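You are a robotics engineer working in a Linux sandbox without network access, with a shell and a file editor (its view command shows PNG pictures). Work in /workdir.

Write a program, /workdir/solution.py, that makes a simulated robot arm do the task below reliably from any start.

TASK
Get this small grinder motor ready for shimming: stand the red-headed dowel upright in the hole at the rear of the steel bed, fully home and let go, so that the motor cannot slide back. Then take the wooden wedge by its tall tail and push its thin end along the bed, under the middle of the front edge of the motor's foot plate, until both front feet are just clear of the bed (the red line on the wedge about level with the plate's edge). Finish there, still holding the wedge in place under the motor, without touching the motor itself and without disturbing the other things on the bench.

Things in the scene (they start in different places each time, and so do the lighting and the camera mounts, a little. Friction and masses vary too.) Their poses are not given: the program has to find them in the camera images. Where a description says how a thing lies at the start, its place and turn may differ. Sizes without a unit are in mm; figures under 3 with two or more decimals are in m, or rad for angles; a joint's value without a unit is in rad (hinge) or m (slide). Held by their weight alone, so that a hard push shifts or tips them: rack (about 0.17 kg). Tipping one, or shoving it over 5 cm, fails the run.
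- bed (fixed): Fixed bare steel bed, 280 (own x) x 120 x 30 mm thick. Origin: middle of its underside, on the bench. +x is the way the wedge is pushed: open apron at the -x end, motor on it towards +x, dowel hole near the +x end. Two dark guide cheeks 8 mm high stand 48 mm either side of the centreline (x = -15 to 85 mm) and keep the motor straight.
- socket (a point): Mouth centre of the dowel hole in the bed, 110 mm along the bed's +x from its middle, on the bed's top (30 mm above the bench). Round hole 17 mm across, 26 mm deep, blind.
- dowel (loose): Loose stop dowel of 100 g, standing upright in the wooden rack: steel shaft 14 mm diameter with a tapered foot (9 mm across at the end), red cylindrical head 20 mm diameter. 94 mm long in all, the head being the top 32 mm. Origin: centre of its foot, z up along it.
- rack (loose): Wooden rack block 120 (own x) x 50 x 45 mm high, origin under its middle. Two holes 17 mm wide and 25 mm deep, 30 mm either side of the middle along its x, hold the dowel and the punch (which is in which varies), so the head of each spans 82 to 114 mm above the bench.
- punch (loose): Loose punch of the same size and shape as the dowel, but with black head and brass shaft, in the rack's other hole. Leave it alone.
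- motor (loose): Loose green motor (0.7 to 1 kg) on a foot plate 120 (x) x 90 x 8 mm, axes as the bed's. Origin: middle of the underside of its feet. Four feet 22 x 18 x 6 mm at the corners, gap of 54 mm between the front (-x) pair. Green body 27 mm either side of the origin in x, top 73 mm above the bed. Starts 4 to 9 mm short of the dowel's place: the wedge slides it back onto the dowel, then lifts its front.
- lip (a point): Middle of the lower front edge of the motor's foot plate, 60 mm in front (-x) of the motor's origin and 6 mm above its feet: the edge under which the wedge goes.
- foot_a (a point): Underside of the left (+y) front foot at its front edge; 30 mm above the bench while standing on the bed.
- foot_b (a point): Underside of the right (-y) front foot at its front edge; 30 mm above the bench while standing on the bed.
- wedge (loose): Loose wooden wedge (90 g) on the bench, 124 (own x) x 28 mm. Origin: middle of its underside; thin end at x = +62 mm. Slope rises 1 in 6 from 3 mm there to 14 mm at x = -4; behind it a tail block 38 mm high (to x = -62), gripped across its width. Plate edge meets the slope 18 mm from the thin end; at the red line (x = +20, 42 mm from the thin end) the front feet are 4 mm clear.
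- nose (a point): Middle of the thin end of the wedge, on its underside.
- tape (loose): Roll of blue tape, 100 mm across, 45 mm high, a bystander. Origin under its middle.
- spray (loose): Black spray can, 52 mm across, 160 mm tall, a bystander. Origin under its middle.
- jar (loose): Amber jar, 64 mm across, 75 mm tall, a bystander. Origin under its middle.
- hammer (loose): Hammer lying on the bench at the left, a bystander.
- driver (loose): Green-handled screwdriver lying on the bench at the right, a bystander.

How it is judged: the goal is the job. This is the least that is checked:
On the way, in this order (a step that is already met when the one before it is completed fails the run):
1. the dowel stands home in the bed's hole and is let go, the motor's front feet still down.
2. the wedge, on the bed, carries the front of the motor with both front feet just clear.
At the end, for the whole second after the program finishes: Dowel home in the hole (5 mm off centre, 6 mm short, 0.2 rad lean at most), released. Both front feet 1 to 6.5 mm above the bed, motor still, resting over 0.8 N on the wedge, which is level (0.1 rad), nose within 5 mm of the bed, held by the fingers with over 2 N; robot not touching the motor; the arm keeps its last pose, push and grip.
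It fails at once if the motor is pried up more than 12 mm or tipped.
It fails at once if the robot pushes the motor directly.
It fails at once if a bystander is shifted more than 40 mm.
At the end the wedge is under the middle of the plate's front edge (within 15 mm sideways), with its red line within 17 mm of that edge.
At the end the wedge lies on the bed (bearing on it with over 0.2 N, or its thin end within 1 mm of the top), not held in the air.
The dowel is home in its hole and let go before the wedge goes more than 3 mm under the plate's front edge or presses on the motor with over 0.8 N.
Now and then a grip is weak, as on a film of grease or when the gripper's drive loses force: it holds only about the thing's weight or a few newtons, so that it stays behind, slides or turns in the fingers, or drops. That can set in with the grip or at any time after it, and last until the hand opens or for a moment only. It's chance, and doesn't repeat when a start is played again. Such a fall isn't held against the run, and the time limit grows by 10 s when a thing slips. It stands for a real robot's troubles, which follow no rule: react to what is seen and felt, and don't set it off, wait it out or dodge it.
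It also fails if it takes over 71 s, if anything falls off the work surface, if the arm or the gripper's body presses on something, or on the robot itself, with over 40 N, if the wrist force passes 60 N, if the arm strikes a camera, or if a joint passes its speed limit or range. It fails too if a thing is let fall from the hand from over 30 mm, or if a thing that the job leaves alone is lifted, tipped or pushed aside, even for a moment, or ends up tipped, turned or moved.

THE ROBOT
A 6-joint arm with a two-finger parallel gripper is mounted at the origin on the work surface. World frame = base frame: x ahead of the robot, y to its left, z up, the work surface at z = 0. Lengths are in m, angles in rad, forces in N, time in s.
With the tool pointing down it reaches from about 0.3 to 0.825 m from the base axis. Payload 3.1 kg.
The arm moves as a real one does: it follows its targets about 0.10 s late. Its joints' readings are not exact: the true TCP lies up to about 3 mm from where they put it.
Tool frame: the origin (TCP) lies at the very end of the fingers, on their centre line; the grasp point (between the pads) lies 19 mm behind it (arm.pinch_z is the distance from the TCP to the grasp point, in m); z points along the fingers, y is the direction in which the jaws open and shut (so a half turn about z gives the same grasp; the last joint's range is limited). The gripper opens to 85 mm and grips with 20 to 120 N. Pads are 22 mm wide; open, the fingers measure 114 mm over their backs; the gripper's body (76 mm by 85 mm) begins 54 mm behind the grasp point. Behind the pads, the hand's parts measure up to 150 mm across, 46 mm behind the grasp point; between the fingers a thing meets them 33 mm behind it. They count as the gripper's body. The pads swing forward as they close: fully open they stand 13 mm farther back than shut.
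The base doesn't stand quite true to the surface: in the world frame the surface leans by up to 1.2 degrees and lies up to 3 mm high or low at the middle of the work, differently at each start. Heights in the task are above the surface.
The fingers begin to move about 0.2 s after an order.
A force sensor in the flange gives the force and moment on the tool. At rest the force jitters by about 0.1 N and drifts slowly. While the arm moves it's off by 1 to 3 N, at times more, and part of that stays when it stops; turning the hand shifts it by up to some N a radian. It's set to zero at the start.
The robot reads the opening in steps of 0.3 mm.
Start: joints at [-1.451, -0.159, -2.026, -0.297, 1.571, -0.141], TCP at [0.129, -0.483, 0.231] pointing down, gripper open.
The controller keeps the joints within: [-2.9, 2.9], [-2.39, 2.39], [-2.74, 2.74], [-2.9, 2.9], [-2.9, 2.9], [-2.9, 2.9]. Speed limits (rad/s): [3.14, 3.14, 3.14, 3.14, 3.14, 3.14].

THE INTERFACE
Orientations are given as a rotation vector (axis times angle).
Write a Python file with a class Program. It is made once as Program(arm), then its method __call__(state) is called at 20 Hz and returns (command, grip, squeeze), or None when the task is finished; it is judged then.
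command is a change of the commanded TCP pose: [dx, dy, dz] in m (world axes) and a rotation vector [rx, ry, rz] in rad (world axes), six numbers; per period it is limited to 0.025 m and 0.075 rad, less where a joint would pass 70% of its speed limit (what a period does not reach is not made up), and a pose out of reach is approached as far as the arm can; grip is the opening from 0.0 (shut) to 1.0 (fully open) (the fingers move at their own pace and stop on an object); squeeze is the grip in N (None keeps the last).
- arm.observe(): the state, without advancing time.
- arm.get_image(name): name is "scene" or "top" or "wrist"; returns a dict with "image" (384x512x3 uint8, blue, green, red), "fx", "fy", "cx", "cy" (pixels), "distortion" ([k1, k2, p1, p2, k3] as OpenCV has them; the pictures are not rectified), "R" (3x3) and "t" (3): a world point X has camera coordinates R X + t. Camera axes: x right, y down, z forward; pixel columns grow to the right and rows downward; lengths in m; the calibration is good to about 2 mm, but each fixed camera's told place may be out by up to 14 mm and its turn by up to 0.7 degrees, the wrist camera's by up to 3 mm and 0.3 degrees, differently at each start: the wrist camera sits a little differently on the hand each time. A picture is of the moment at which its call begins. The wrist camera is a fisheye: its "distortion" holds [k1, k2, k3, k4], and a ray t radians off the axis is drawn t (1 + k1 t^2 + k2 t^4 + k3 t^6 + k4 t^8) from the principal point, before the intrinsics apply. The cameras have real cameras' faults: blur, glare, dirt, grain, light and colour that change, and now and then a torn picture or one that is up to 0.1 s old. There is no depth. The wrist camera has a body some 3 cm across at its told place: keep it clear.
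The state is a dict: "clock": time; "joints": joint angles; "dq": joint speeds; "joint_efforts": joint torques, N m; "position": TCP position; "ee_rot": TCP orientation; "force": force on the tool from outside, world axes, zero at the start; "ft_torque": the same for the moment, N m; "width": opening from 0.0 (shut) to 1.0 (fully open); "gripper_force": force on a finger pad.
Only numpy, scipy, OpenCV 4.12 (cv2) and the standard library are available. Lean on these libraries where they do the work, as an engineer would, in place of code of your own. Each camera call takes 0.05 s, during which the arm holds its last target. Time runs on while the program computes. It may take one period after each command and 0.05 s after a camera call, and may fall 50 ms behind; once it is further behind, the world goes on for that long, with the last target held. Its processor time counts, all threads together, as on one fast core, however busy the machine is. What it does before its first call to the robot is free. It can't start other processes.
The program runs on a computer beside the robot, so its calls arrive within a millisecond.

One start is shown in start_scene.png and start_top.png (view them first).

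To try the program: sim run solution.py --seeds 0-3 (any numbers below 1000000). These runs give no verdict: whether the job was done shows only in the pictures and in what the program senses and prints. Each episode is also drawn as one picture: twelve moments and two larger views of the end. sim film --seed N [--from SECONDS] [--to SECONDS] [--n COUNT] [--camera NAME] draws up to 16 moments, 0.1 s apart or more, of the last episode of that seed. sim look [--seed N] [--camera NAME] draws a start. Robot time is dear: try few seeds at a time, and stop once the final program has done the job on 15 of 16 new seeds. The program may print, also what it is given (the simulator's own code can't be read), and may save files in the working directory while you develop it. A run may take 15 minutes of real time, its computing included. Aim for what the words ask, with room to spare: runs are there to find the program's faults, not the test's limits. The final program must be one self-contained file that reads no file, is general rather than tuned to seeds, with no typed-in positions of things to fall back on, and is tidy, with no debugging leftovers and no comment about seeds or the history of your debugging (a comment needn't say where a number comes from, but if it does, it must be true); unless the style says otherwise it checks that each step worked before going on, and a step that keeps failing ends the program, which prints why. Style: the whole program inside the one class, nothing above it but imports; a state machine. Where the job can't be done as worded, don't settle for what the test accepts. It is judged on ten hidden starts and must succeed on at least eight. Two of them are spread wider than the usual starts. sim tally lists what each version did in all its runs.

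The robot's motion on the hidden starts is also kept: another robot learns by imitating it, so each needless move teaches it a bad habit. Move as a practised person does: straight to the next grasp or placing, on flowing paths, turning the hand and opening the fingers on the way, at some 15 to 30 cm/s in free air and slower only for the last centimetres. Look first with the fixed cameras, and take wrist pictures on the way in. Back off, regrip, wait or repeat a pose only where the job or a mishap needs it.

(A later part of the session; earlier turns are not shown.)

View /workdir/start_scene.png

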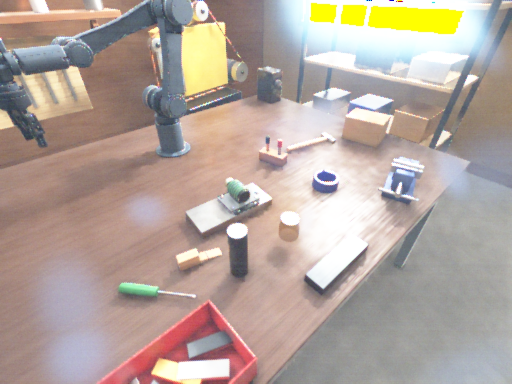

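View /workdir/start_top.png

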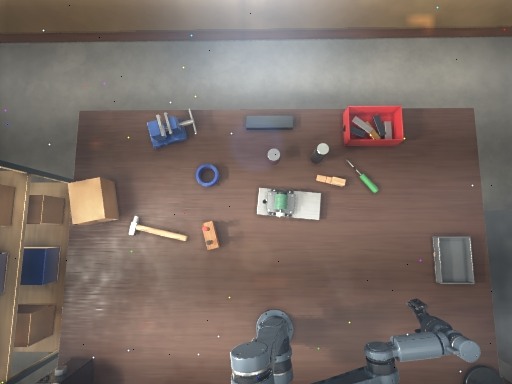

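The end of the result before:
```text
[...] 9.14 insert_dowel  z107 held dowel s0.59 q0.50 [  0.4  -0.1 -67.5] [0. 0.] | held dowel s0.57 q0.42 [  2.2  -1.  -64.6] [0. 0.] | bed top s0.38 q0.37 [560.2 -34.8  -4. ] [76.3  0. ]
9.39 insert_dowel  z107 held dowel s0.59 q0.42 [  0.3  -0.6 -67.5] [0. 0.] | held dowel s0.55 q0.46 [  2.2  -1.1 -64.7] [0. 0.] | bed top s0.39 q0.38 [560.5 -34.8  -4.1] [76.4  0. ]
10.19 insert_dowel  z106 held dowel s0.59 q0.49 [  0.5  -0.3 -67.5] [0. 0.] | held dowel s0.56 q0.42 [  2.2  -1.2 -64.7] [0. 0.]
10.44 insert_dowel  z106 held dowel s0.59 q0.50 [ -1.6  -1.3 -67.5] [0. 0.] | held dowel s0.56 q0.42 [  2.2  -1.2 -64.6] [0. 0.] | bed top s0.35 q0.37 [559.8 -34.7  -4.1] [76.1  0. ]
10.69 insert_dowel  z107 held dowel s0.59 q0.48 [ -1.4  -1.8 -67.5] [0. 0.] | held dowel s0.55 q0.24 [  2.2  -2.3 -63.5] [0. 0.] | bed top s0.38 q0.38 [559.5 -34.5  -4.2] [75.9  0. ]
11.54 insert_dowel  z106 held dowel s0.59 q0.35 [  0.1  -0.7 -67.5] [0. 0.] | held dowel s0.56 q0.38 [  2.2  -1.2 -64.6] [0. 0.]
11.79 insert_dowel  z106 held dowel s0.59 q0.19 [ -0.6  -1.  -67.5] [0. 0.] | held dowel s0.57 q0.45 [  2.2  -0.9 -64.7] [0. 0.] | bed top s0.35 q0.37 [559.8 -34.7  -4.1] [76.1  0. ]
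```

```bash
cd /workdir && sed -n 294,560p solution.py
```

```bash
cd /workdir && sed -n 560,778p solution.py
```

View /workdir/pics/a.png

```text
            return self.report("missed the wedge", "find_wedge")
        self.held = self.relative(self.things["wedge"], self.hand_pose(self.now)) * (1, 0, 1, 0, 1, 0)
        self.see_held("wedge", self.wrist_shots()[1], (0.008, 0.008 + 0.02 * skew, 0, 0.1 + skew, 0, 0))
        return "carry_wedge"

    def carry_wedge(self):
        """Lift the wedge and land it on the apron, its thin end just short of the plate."""
        start, rolled = self.LIP_FIRST - 0.012, abs(self.goal[5]) > 0.06
        apron = self.on_apron(start)
        crowded = self.passes(self.things["can"], apron) < 0.115 or self.passes(self.motor(), apron) < 0.15
        height = 0.09 if crowded else 0.04
        yield from self.rise(self.on_apron(start, height)[2], stop=self.empty)
        self.travel(self.on_apron(start, height))
        yield from self.follow(blend=True, stop=self.empty)
        if not self.empty():
            self.see_wedge_turn(self.wrist_shots()[1])
            self.move(self.on_apron(start, 0.007), 0.08, 0.6)
            yield from self.follow(blend=True, stop=self.empty)
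        landed = yield from self.touch_down(self.on_apron(start, -0.011)[2], lambda: (0.018, 3.0))
        if self.empty():
            return self.report("the wedge slipped out", "find_wedge")
        if not landed or self.now["position"][2] > self.on_apron(start, 0.003)[2]:
            return self.report("the wedge has moved in the fingers", "regrip_wedge")
        if rolled or abs(self.held[3:5]).max() > 0.12:
            return self.report("the wedge sits askew in the fingers", "regrip_wedge")
        return "push_wedge"

    def push_wedge(self):
        """Slide the wedge along the bed, bearing lightly on it, until its red line comes to the plate's edge."""
        bed = self.things["bed"]
        forward = self.turn(bed).apply((1, 0, 0))
        lip, gripped_at, floor = self.LIP_LAST, self.held[0], self.goal[2] - 0.006
        speed, settled, slack, plate_seen = 0.0, 0, 0, False
        self.touching = True
        for _ in range(160):
            hand = self.hand_pose(self.now)
            wedge_x = (self.point(self.held[:3], hand) - bed[:3]) @ forward
            if self.now["clock"] > self.last_look + 0.27 or settled == 4:
                line, edge = self.read_wedge(self.wrist_shots()[1], wedge_x)
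                if edge is not None and edge < self.RED_LINE + 0.016:
                    plate_seen = True
                    if edge > self.RED_LINE + 0.006:
                        lip = np.clip(wedge_x + edge, self.LIP_FIRST, self.LIP_LAST + 0.004)
                if line is not None:
                    self.held[0] += line - self.RED_LINE
                    wedge_x += line - self.RED_LINE
            push, bearing = -self.load() @ forward, self.load()[2]
            slack = slack + 1 if self.now["gripper_force"] < 10 else 0
            if self.held[0] < gripped_at - 0.006 or slack > 2:
                return self.report("the wedge slides in the fingers", "regrip_wedge")
            if push > 25:
                return self.report("the wedge is jammed short of its mark")
            # The arm gives under load, so steer by where the wedge is and not by where it was sent.
            to_go = lip - 0.0025 - self.RED_LINE - wedge_x
            lead = (self.goal[:3] - hand[:3]) @ forward
            speed = min(speed + 0.015, 0.055, 3 * to_go) if to_go > 0.001 or lead > 0 else 0.0
            self.goal[:2] += forward[:2] * speed * self.PERIOD
            highest = hand[2] + np.clip((bearing - 3) * 7e-4, 0, 0.005)
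            self.goal[2] = max(min(self.goal[2] + np.clip((bearing - 2.5) * 8e-5, -3e-4, 6e-4), highest), floor)
            settled = settled + 1 if to_go < 0.0025 and bearing > 0 else 0
            if settled > 5 and not slack:
                if not plate_seen:
                    return self.report("the wedge is at its mark, but the plate's edge isn't seen at the red line")
                return self.report("done: dowel home, wedge held at its red line")
            yield
        return self.report("the wedge doesn't settle at its mark")

    def regrip_wedge(self):
        """Let the wedge lie on the bed and take its tail afresh."""
        self.moves, self.goal[:3] = [], self.now["position"]
        yield from self.let_go()
        hand, bed = self.hand_pose(self.now), self.things["bed"]
        wedge = np.r_[self.point(self.held[:3], hand)[:2], bed[2] + 0.029, hand[3] + self.held[3], 0, 0]
        self.held = self.relative(wedge, hand)
        line, _ = self.read_wedge(self.wrist_shots()[1], 0.0)
        if line is not None:
            wedge[:3] = self.point((line - self.RED_LINE, 0, 0), wedge)
        self.move(np.r_[self.point(self.WEDGE_GRASP, wedge), wedge[3:]], 0.06, 0.25)
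        yield from self.follow(early=0.1)
        self.tare = self.steady_force()
        if not (yield from self.pick(self.goal, 0.028, 70)):
            return self.report("missed the wedge", "find_wedge")
        self.held = self.relative(wedge, self.hand_pose(self.now))
        return "push_wedge"

    def find_wedge(self):
        """See where the wedge went."""
        if (yield from self.look_around(lambda shots: self.relocate(shots, "wedge"))):
            return "take_wedge"
        return self.report("the wedge can't be found")

    def on_apron(self, nose_x, height=0.0):
        """Hand pose that has the held wedge on the bed's centreline, thin end a shade down."""
        bed = self.things["bed"]
        pose = np.r_[self.point((nose_x, 0, 0.03 + height), bed), self.nearest(bed[3] - self.held[3], 1.0),
                     0.008 - self.held[4], 0]
        pose[:3] -= self.turn(pose).apply(self.point(self.NOSE, self.held))
        return pose

    # ------------------------------------------------------------------ actions the states share

    def approach(self, name, above, high, low, holding=False):
        """Travel to above(high) and on down to above(low) while the wrist camera refines a thing's pose.

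        Returns whether the pictures agreed on it, with the hand still under way.
        """
        def off_line():
            return np.linalg.norm(self.planned()[:2] - self.goal[:2])

        def stop():
            return holding and self.empty()

        def look():
            nonlocal sure
            if off_line() < 0.075:
                sure = self.see_socket() if holding else self.see(name, self.wrist_shots()[0])
                self.nudge(above(height))

        height, sure = high, False
        self.sightings[name] = []
        if stop():
            return False
        if np.linalg.norm(above(0)[:2] - self.goal[:2]) > 0.03:
            if self.goal[2] < above(high)[2] - 0.02:
                yield from self.rise(above(high)[2], stop)
            self.travel(above(high))
            yield from self.follow(blend=True, stop=stop, look=look)
        height = low
        self.move(above(low), 0.12, 0.55)
        yield from self.follow(blend=True, stop=stop, look=look)
        for _ in range(40):
            if stop() or sure and off_line() < 0.008:
                break
            if self.now["clock"] > self.last_look + 0.17:
                look()
            yield
        return sure

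    def rise(self, z, stop=None):
        """Go straight up, handing over to the next stroke as this one slows down."""
        self.move(np.r_[self.goal[:2], z, self.goal[3:]], 0.17, 0.35)
        yield from self.follow(blend=True, stop=stop)

    def pick(self, pose, size, squeeze):
        """Go the last of the way and shut the fingers; whether they stopped on something of this size."""
        descending = pose[2] < self.goal[2] - 0.01
        self.move(pose, 0.11, 0.45 if descending else 0.15)
        yield from self.follow(early=0.25, stop=self.bumped if descending else None)
        if descending and self.bumped():
            return False
        self.grip, self.squeeze, self.size, self.held_quality = 0.0, squeeze, size, 0.0
        widths = []
        while len(widths) < 8 or np.ptp(widths[-3:]) > 0.0005 and len(widths) < 40:
            yield
            widths.append(self.opening())
        return 0.7 * size < widths[-1] < 1.35 * size

    def let_go(self, grip=0.52):
        self.grip = grip
        for _ in range(20):
            yield
            if self.opening() > self.size + 0.006:
                break
        self.touching = False

    def touch_down(self, lowest, pace, give=False):
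        """Creep down until the hand feels support (True) or comes to the lowest height (False).

        pace() gives the speed and the force that counts as support.
        """
        self.tare = self.steady_force()
        while self.now["position"][2] > lowest and self.goal[2] > lowest - 0.02 and not self.empty():
            load, (speed, support) = self.load(), pace()
            self.touching = self.touching or np.linalg.norm(load) > 2.5
            if load[2] > support and self.history[-1][1][2] - self.tare[2] > support / 4 or load[2] > support + 3:
                self.moves, self.goal[2] = [], self.now["position"][2]
                return True
            self.goal[2] -= speed * self.PERIOD * np.clip(1.4 - load[2] / 4, 0.3, 1)
            if give:
                self.goal[:2] += np.clip((load[:2] - np.clip(load[:2], -2, 2)) * 1e-4, -5e-4, 5e-4)
            yield
        return False

    def look_around(self, judge):
        """After a mishap, stop and show judge pictures from ever wider views until it gives an answer."""
        self.halt()
        self.grip, self.touching = 0.6, False
        spot = self.now["position"]
        self.move(np.r_[spot[:2], max(spot[2] + 0.03, 0.11), self.goal[3:]], 0.2, 0.35)
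        yield from self.follow()
        answer = judge([self.wrist_shots()[0]])
        for share in (1.0, 0.34 / np.hypot(*spot[:2])):
            if answer:
                break
            if self.goal[2] < 0.18:
                yield from self.rise(0.2)
            self.travel(np.r_[share * spot[:2], 0.25, self.goal[3], 0, 0])
            yield from self.follow()
            wrist = self.wrist_shots()[0]
            answer = judge([wrist]) or judge([wrist, *self.fixed_shots()])
        return answer

    # ------------------------------------------------------------------ feeling

    def opening(self):
        return self.now["width"] * self.SPAN

    def empty(self):
        """Whether the fingers have closed past what they held."""
        return self.grip == 0 and self.opening() < 0.62 * self.size

    def steady_force(self):
        return np.median([force for _, force in self.history[-6:]], axis=0)

    def bumped(self):
        """Whether something has just begun to hold the hand up."""
        return self.now["force"][2] - self.history[0][1][2] > 10

    def load(self):
        return self.now["force"] - self.tare

    def hand_pose(self, state):
        turn = Rotation.from_rotvec(state["ee_rot"]) * self.TURNED_OVER
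        pose = np.r_[state["position"], turn.as_euler("ZYX")]
        pose[3] = self.nearest(pose[3], self.planned()[3])
        return pose

    # ------------------------------------------------------------------ moving

    def move(self, goal, speed, ramp):
        """Add a stroke with eased ends to the plan. Strokes that overlap in time round their corner."""
        change = goal - self.goal
        duration = max(np.linalg.norm(change[:3]) / speed, np.linalg.norm(change[3:]) / 1.25, ramp)
        self.moves.append((self.plan_time, duration, ramp, change))
        self.goal = np.array(goal, dtype=float)
        self.stroke_end, self.ramp = self.plan_time + duration, ramp

    def nudge(self, goal):
        """Bend the stroke under way towards a corrected goal."""
        end, ramp = self.stroke_end, self.ramp
        self.move(goal, 0.12, 0.2)
        self.stroke_end, self.ramp = end, ramp

    def travel(self, goal):
        """Cruise to goal; where the straight way runs too near the base, curve outwards."""
        start, bulge = self.goal.copy(), 0.37 - self.passes((0, 0), goal)
        self.move(goal, self.CRUISE, 0.6)
        if bulge > 0.01 and np.linalg.norm(goal[:2] - start[:2]) > 0.4:
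            middle = (start[:2] + goal[:2]) / 2
            out = np.r_[bulge * middle / np.linalg.norm(middle), 0, 0, 0, 0]
            quarter = (self.stroke_end - self.plan_time) / 4
            self.moves += [(self.plan_time, quarter, quarter, out),
                           (self.plan_time + 2 * quarter, quarter, quarter, -out)]

    def halt(self):
        """Drop the plan and brake."""
        here = self.planned()
        self.moves = [(self.plan_time - 0.25, 0.25, 0.25, (self.planned(0.05) - here) * 5)]
        self.goal = here + self.moves[0][3] / 2
        self.stroke_end, self.ramp = self.plan_time, 0.25

    def follow(self, blend=False, early=0.0, stop=None, look=None):
        """Let the last stroke run to its end, or with blend to where it starts to slow down."""
        while self.plan_time < self.stroke_end + (0 if blend else self.ramp + self.LAG) - early - 1e-6:
            if stop and stop():
                return
            if look and self.now["clock"] > self.last_look + 0.22:
```

```text
            if look and self.now["clock"] > self.last_look + 0.22:
                look()
            yield

    def wait(self, seconds):
        for _ in range(round(seconds / self.PERIOD)):
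            yield

    def planned(self, ahead=0.0):
        """The pose the plan asks for now."""
        def eased(time, ramp):
            inside = min(max(time, 0), ramp)
            return inside / 2 - ramp / (2 * np.pi) * np.sin(np.pi * inside / ramp) + max(time - ramp, 0)

        pose = self.goal.copy()
        for start, duration, ramp, change in self.moves:
            time = self.plan_time + ahead - start
            pose -= change * (1 - (eased(time, ramp) - eased(time - duration, ramp)) / duration)
        return pose

    def command(self):
        """The next step of the plan, with a little extra against joint friction and the base joint's sway."""
        self.trim *= 0.88
        if not self.touching and len(self.history) > 4:
            recent = np.array([pose for pose, _ in self.history[-4:]])
            steady = np.ptp(recent[:, :3], axis=0) < 0.004
            self.trim += 0.06 * steady * np.clip(recent[-3, :3] - self.now["position"], -0.004, 0.004)
        self.plan_time += self.PERIOD
        self.moves = [move for move in self.moves if sum(move[:3]) > self.plan_time - 0.1]
        pose = self.planned()
        self.history = self.history[-8:] + [(pose, self.now["force"])]
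        position, turn = self.sent
        across = np.array([-pose[1], pose[0], 0]) / np.hypot(*pose[:2])
        acceleration = (self.planned(0.1) + self.planned(-0.1) - 2 * pose)[:3] / 0.1 ** 2
        step = pose[:3] + self.trim + self.SWAY * (acceleration @ across) * across - position
        twist = (self.turn(pose) * turn.inv()).as_rotvec()
        step *= 0.024 / max(np.linalg.norm(step), 0.024)
        twist *= 0.074 / max(np.linalg.norm(twist), 0.074)
        self.sent = position + step, Rotation.from_rotvec(twist) * turn
        return np.r_[step, twist]

    def wrist_allows(self, point, yaw):
        """The heading nearest to yaw that the last joint can give the hand at this point."""
        joints, hand = self.now["joints"], self.hand_pose(self.now)
        offset = np.hypot(*hand[:2]) * np.sin(np.arctan2(hand[1], hand[0]) - joints[0])
        base = np.arctan2(point[1], point[0]) - np.arcsin(offset / np.hypot(*point[:2]))
        return np.clip(self.nearest(yaw, base + 0.08), base - self.LAST_JOINT, base + self.LAST_JOINT)

    # ------------------------------------------------------------------ geometry

    @staticmethod
    def nearest(angle, to, period=2 * np.pi):
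        """The angle, give or take whole periods, that lies nearest to another."""
        return to + (angle - to + period / 2) % period - period / 2

    @staticmethod
    def turn(poses):
        return Rotation.from_euler("ZYX", np.asarray(poses)[..., 3:])

    def point(self, point, pose):
        return pose[:3] + self.turn(pose).apply(point)

    def place(self, points, poses):
        """Points of a thing, put at one pose or at each of many."""
        turned = np.float32(points) @ np.float32(self.turn(poses).as_matrix()).swapaxes(-1, -2)
        return turned + np.float32(poses[..., None, :3])

    def relative(self, pose, frame):
        """A pose as seen from another."""
        back = self.turn(frame).inv()
        return np.r_[back.apply(pose[:3] - frame[:3]), (back * self.turn(pose)).as_euler("ZYX")]

    def passes(self, point, goal):
        """How near, seen from above, the straight way to goal comes to a point."""
        way, to_point = goal[:2] - self.goal[:2], np.subtract(point[:2], self.goal[:2])
        return np.linalg.norm(to_point - way * np.clip(to_point @ way / (way @ way + 1e-9), 0, 1))

    # ------------------------------------------------------------------ pictures

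    def fixed_shots(self):
        """Top and scene pictures, each the median of three against grain and tearing."""
        shots = []
        for name in ("top", "scene"):
            frames = [self.arm.get_image(name) for _ in range(3)]
            image = np.float32(np.sort([frame["image"] for frame in frames], axis=0)[1])
            shots.append(dict(frames[0], image=cv2.GaussianBlur(image, None, 0.6)))
        return shots

    def wrist_shots(self):
        """One wrist picture twice: in the world with the fingers blanked, and in the hand's frame."""
        state = self.arm.observe()
        self.last_look = state["clock"]
        world = self.arm.get_image("wrist")
        world["image"] = cv2.GaussianBlur(np.float32(world["image"]), None, 0.8)
        pose = self.hand_pose(state)
        hand = dict(world, R=world["R"] @ self.turn(pose).as_matrix(), t=world["R"] @ pose[:3] + world["t"])
        world["image"] = hand["image"].copy()
        half = state["width"] * self.SPAN / 2
        tip = 0.013 * state["width"] ** 2 - 0.002
        pad = [(x, half + y, z) for x in (-0.011, 0.011) for y in (0, 0.012) for z in (tip, 0.045)]
        link = [(x, y, z) for x in (-0.03, 0.016) for y, z in ((half + 0.008, tip + 0.035), (0.15, 0.07))]
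        palm = [(x, y, 0.052) for x in (-0.008, -0.06) for y in (0, 0.06)]
        for part in (pad, link, palm):
            for side in (1, -1):
                self.blank(world, self.place(np.multiply(part, (1, side, 1)), pose))
        return world, hand

    def blank(self, shot, points):
        """Mark as useless the part of a picture that these points span."""
        hull = cv2.convexHull(np.int32(np.round(self.project(shot, points))))
        cv2.fillConvexPoly(shot["image"], hull, (np.nan,) * 3)

    @staticmethod
    def project(shot, points):
        """Pixels of points, in either lens model, for whole batches of poses at once."""
        x, y, z = np.moveaxis(np.float32(points) @ np.float32(shot["R"].T) + np.float32(shot["t"]), -1, 0)
        radius = np.sqrt(x * x + y * y) + 1e-9
        k1, k2 = map(float, shot["distortion"][:2])
        ray = np.arctan2(radius, z) if len(shot["distortion"]) == 4 else radius / z
        scale = ray * (1 + ray * ray * (k1 + k2 * ray * ray)) / radius
        return np.stack([float(shot["fx"]) * scale * x + float(shot["cx"]),
                         float(shot["fy"]) * scale * y + float(shot["cy"])], axis=-1)

    @staticmethod
    def sample(shot, pixels):
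        """Colours at an array of pixels; NaN where the picture shows nothing of use."""
        return cv2.remap(shot["image"], np.float32(pixels), None, cv2.INTER_LINEAR, borderValue=(np.nan,) * 3)

    # ------------------------------------------------------------------ finding things

    def see(self, name, shot):
        """Refine a thing's pose from a wrist picture; whether the pictures so far agree on it."""
        model, spans = self.models.get(name + " top", self.models[name]), (0.036, 0.036, 0, 0.06, 0, 0)
        score, pose = self.search(shot, model, self.things[name], spans, 0.004)
        if name in ("rack", "wedge"):
            turned = self.search(shot, model, self.things[name] + (0, 0, 0, np.pi, 0, 0), spans, 0.004)
            if turned[0] > max(score + 0.08, 0.42):
                score, pose = turned
        quality, pose = self.fit(shot, model, pose, (0.004, 0.004, 0.004, 0.05, 0, 0))
        if score > 0.22 and quality > 0.2:
            self.sightings[name].append((quality, pose))
        agreed = self.consensus(self.sightings[name], self.SOCKET if name == "bed" else (0, 0, 0))
        if agreed is not None:
            # The fixed cameras' error is much the same for the things not yet seen closely.
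            for other in self.things.keys() - self.sightings.keys():
                self.things[other][:2] += agreed[:2] - self.things[name][:2]
            self.things[name] = agreed
        return agreed is not None

    def see_socket(self):
        """Refine the bed's pose and the held dowel's; whether the bed's is agreed."""
        world, hand = self.wrist_shots()
        self.see_held_dowel(hand)
        self.blank(world, self.place(self.place(self.DOWEL_HULL, self.held), self.hand_pose(self.now)))
        return self.see("bed", world)

    def standing(self, shot, foot, name, expected=False):
        """How far the red head is from upright over a foot point of a thing; None if it isn't there."""
        upright = np.r_[self.point(foot, self.things[name]), 0, 0, 0]
        _, pose = self.search(shot, self.models["head"], upright, (0.012, 0.012, 0, 0, 0, 0), 0.002)
        quality, pose = self.fit(shot, self.models["head"], pose, (0.003, 0.003, 0.002, 0, 0, 0))
        there = quality > 0.35 if expected else quality > 0.5 and self.redder(shot, pose) > 0.1
        return (pose - upright)[:2] if there else None

    def redder(self, shot, pose):
        """How much redder a picture is on a dowel's head than around it."""
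        rim = np.array([(np.cos(angle), np.sin(angle), 0) for angle in np.arange(0, 6.28, 0.3)])
        points = np.stack([radius * rim + (0, 0, 0.078) for radius in (0.007, 0.019)])
        blue, green, red = np.moveaxis(self.sample(shot, self.project(shot, self.place(points, pose))), -1, 0)
        inside, outside = np.ma.median(np.ma.masked_invalid((red - 2 * green + blue) / (red + 30)), axis=1).filled(0)
        return inside - outside

    def relocate(self, shots, name):
        """Look for a dropped thing on the bench or the bed; whether it was found."""
        score, pose = self.locate(shots, name)
        found = score > (0.46 if len(shots) == 1 else 0.38)
        if found:
            self.things[name] = pose
        return found

    def see_wedge_turn(self, shot):
        """Notice if the carried wedge has swung about the pads, and refine its place in the fingers."""
        pivot, pitches = np.array([0, 0, 0.012]), np.r_[0, np.arange(-0.4, 0.85, 0.1)]
        poses = np.tile(self.held, (len(pitches), 1))
        poses[:, :3] = pivot + Rotation.from_euler("y", pitches[:, None]).apply(self.held[:3] - pivot)
        poses[:, 4] += pitches
        scores = self.score(shot, self.models["wedge"], poses, 0.002)
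        if scores.max() > max(scores[0] + 0.15, 0.35):
            self.held = poses[scores.argmax()]
        self.see_held("wedge", shot, (0.01, 0.004, 0, 0.066, 0, 0))

    def see_held_dowel(self, shot):
        """Refine the dowel's place in the fingers: off centre or slid, whichever explains the picture better."""
        self.see_held("dowel", shot, (0.012, 0.006, 0, 0, 0, 0), (0, 0.004, 0.028, 0, 0, 0))

    def see_held(self, name, shot, *options):
        """Refine the held thing's pose in the hand's frame; each option is a set of spans to search."""
        model, start = self.models["held " + name], self.held
        needed = max(0.5, 0.8 * self.held_quality)
        for spans in options:
            score, pose = self.search(shot, model, start, spans, 0.002)
            quality, pose = self.fit(shot, model, pose, np.minimum(spans, (0.003, 0.003, 0.003, 0.03, 0.03, 0.03)))
            if score > 0.3 and quality > needed:
                self.held, self.held_quality, needed = pose, max(quality, self.held_quality), quality + 0.04

    def read_wedge(self, shot, wedge_x):
        """Where the red line and the plate's edge lie along the held wedge's x; None for one not seen.

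        wedge_x is the wedge's place along the bed, which tells where the plate's edge can be.
        """
        xs = np.arange(-0.012, 0.058, 0.0005)
        strip = np.stack(np.meshgrid(xs, np.linspace(-0.009, 0.009, 9), 0.010), axis=-1)[:, :, 0]
        blue, green, red = np.median(self.sample(shot, self.project(shot, self.place(strip, self.held))), axis=0).T
        redness, warmth = (red - 1.5 * green + 0.5 * blue) / (red + 30), (red - blue) / (red + 30)
        middle = xs[14:-7]
        ridge = (redness[14:-7] - np.maximum(redness[7:-14], redness[21:])) * (middle < self.RED_LINE + 0.006)
        step = np.minimum(warmth[:-21], warmth[11:-10]) - np.maximum(warmth[17:-4], warmth[21:])
        step *= (wedge_x + middle > self.LIP_FIRST - 0.005) & (wedge_x + middle < self.LIP_LAST + 0.008)
        cues = (gaussian_filter1d(cue, 1.5) for cue in (ridge, step))
```

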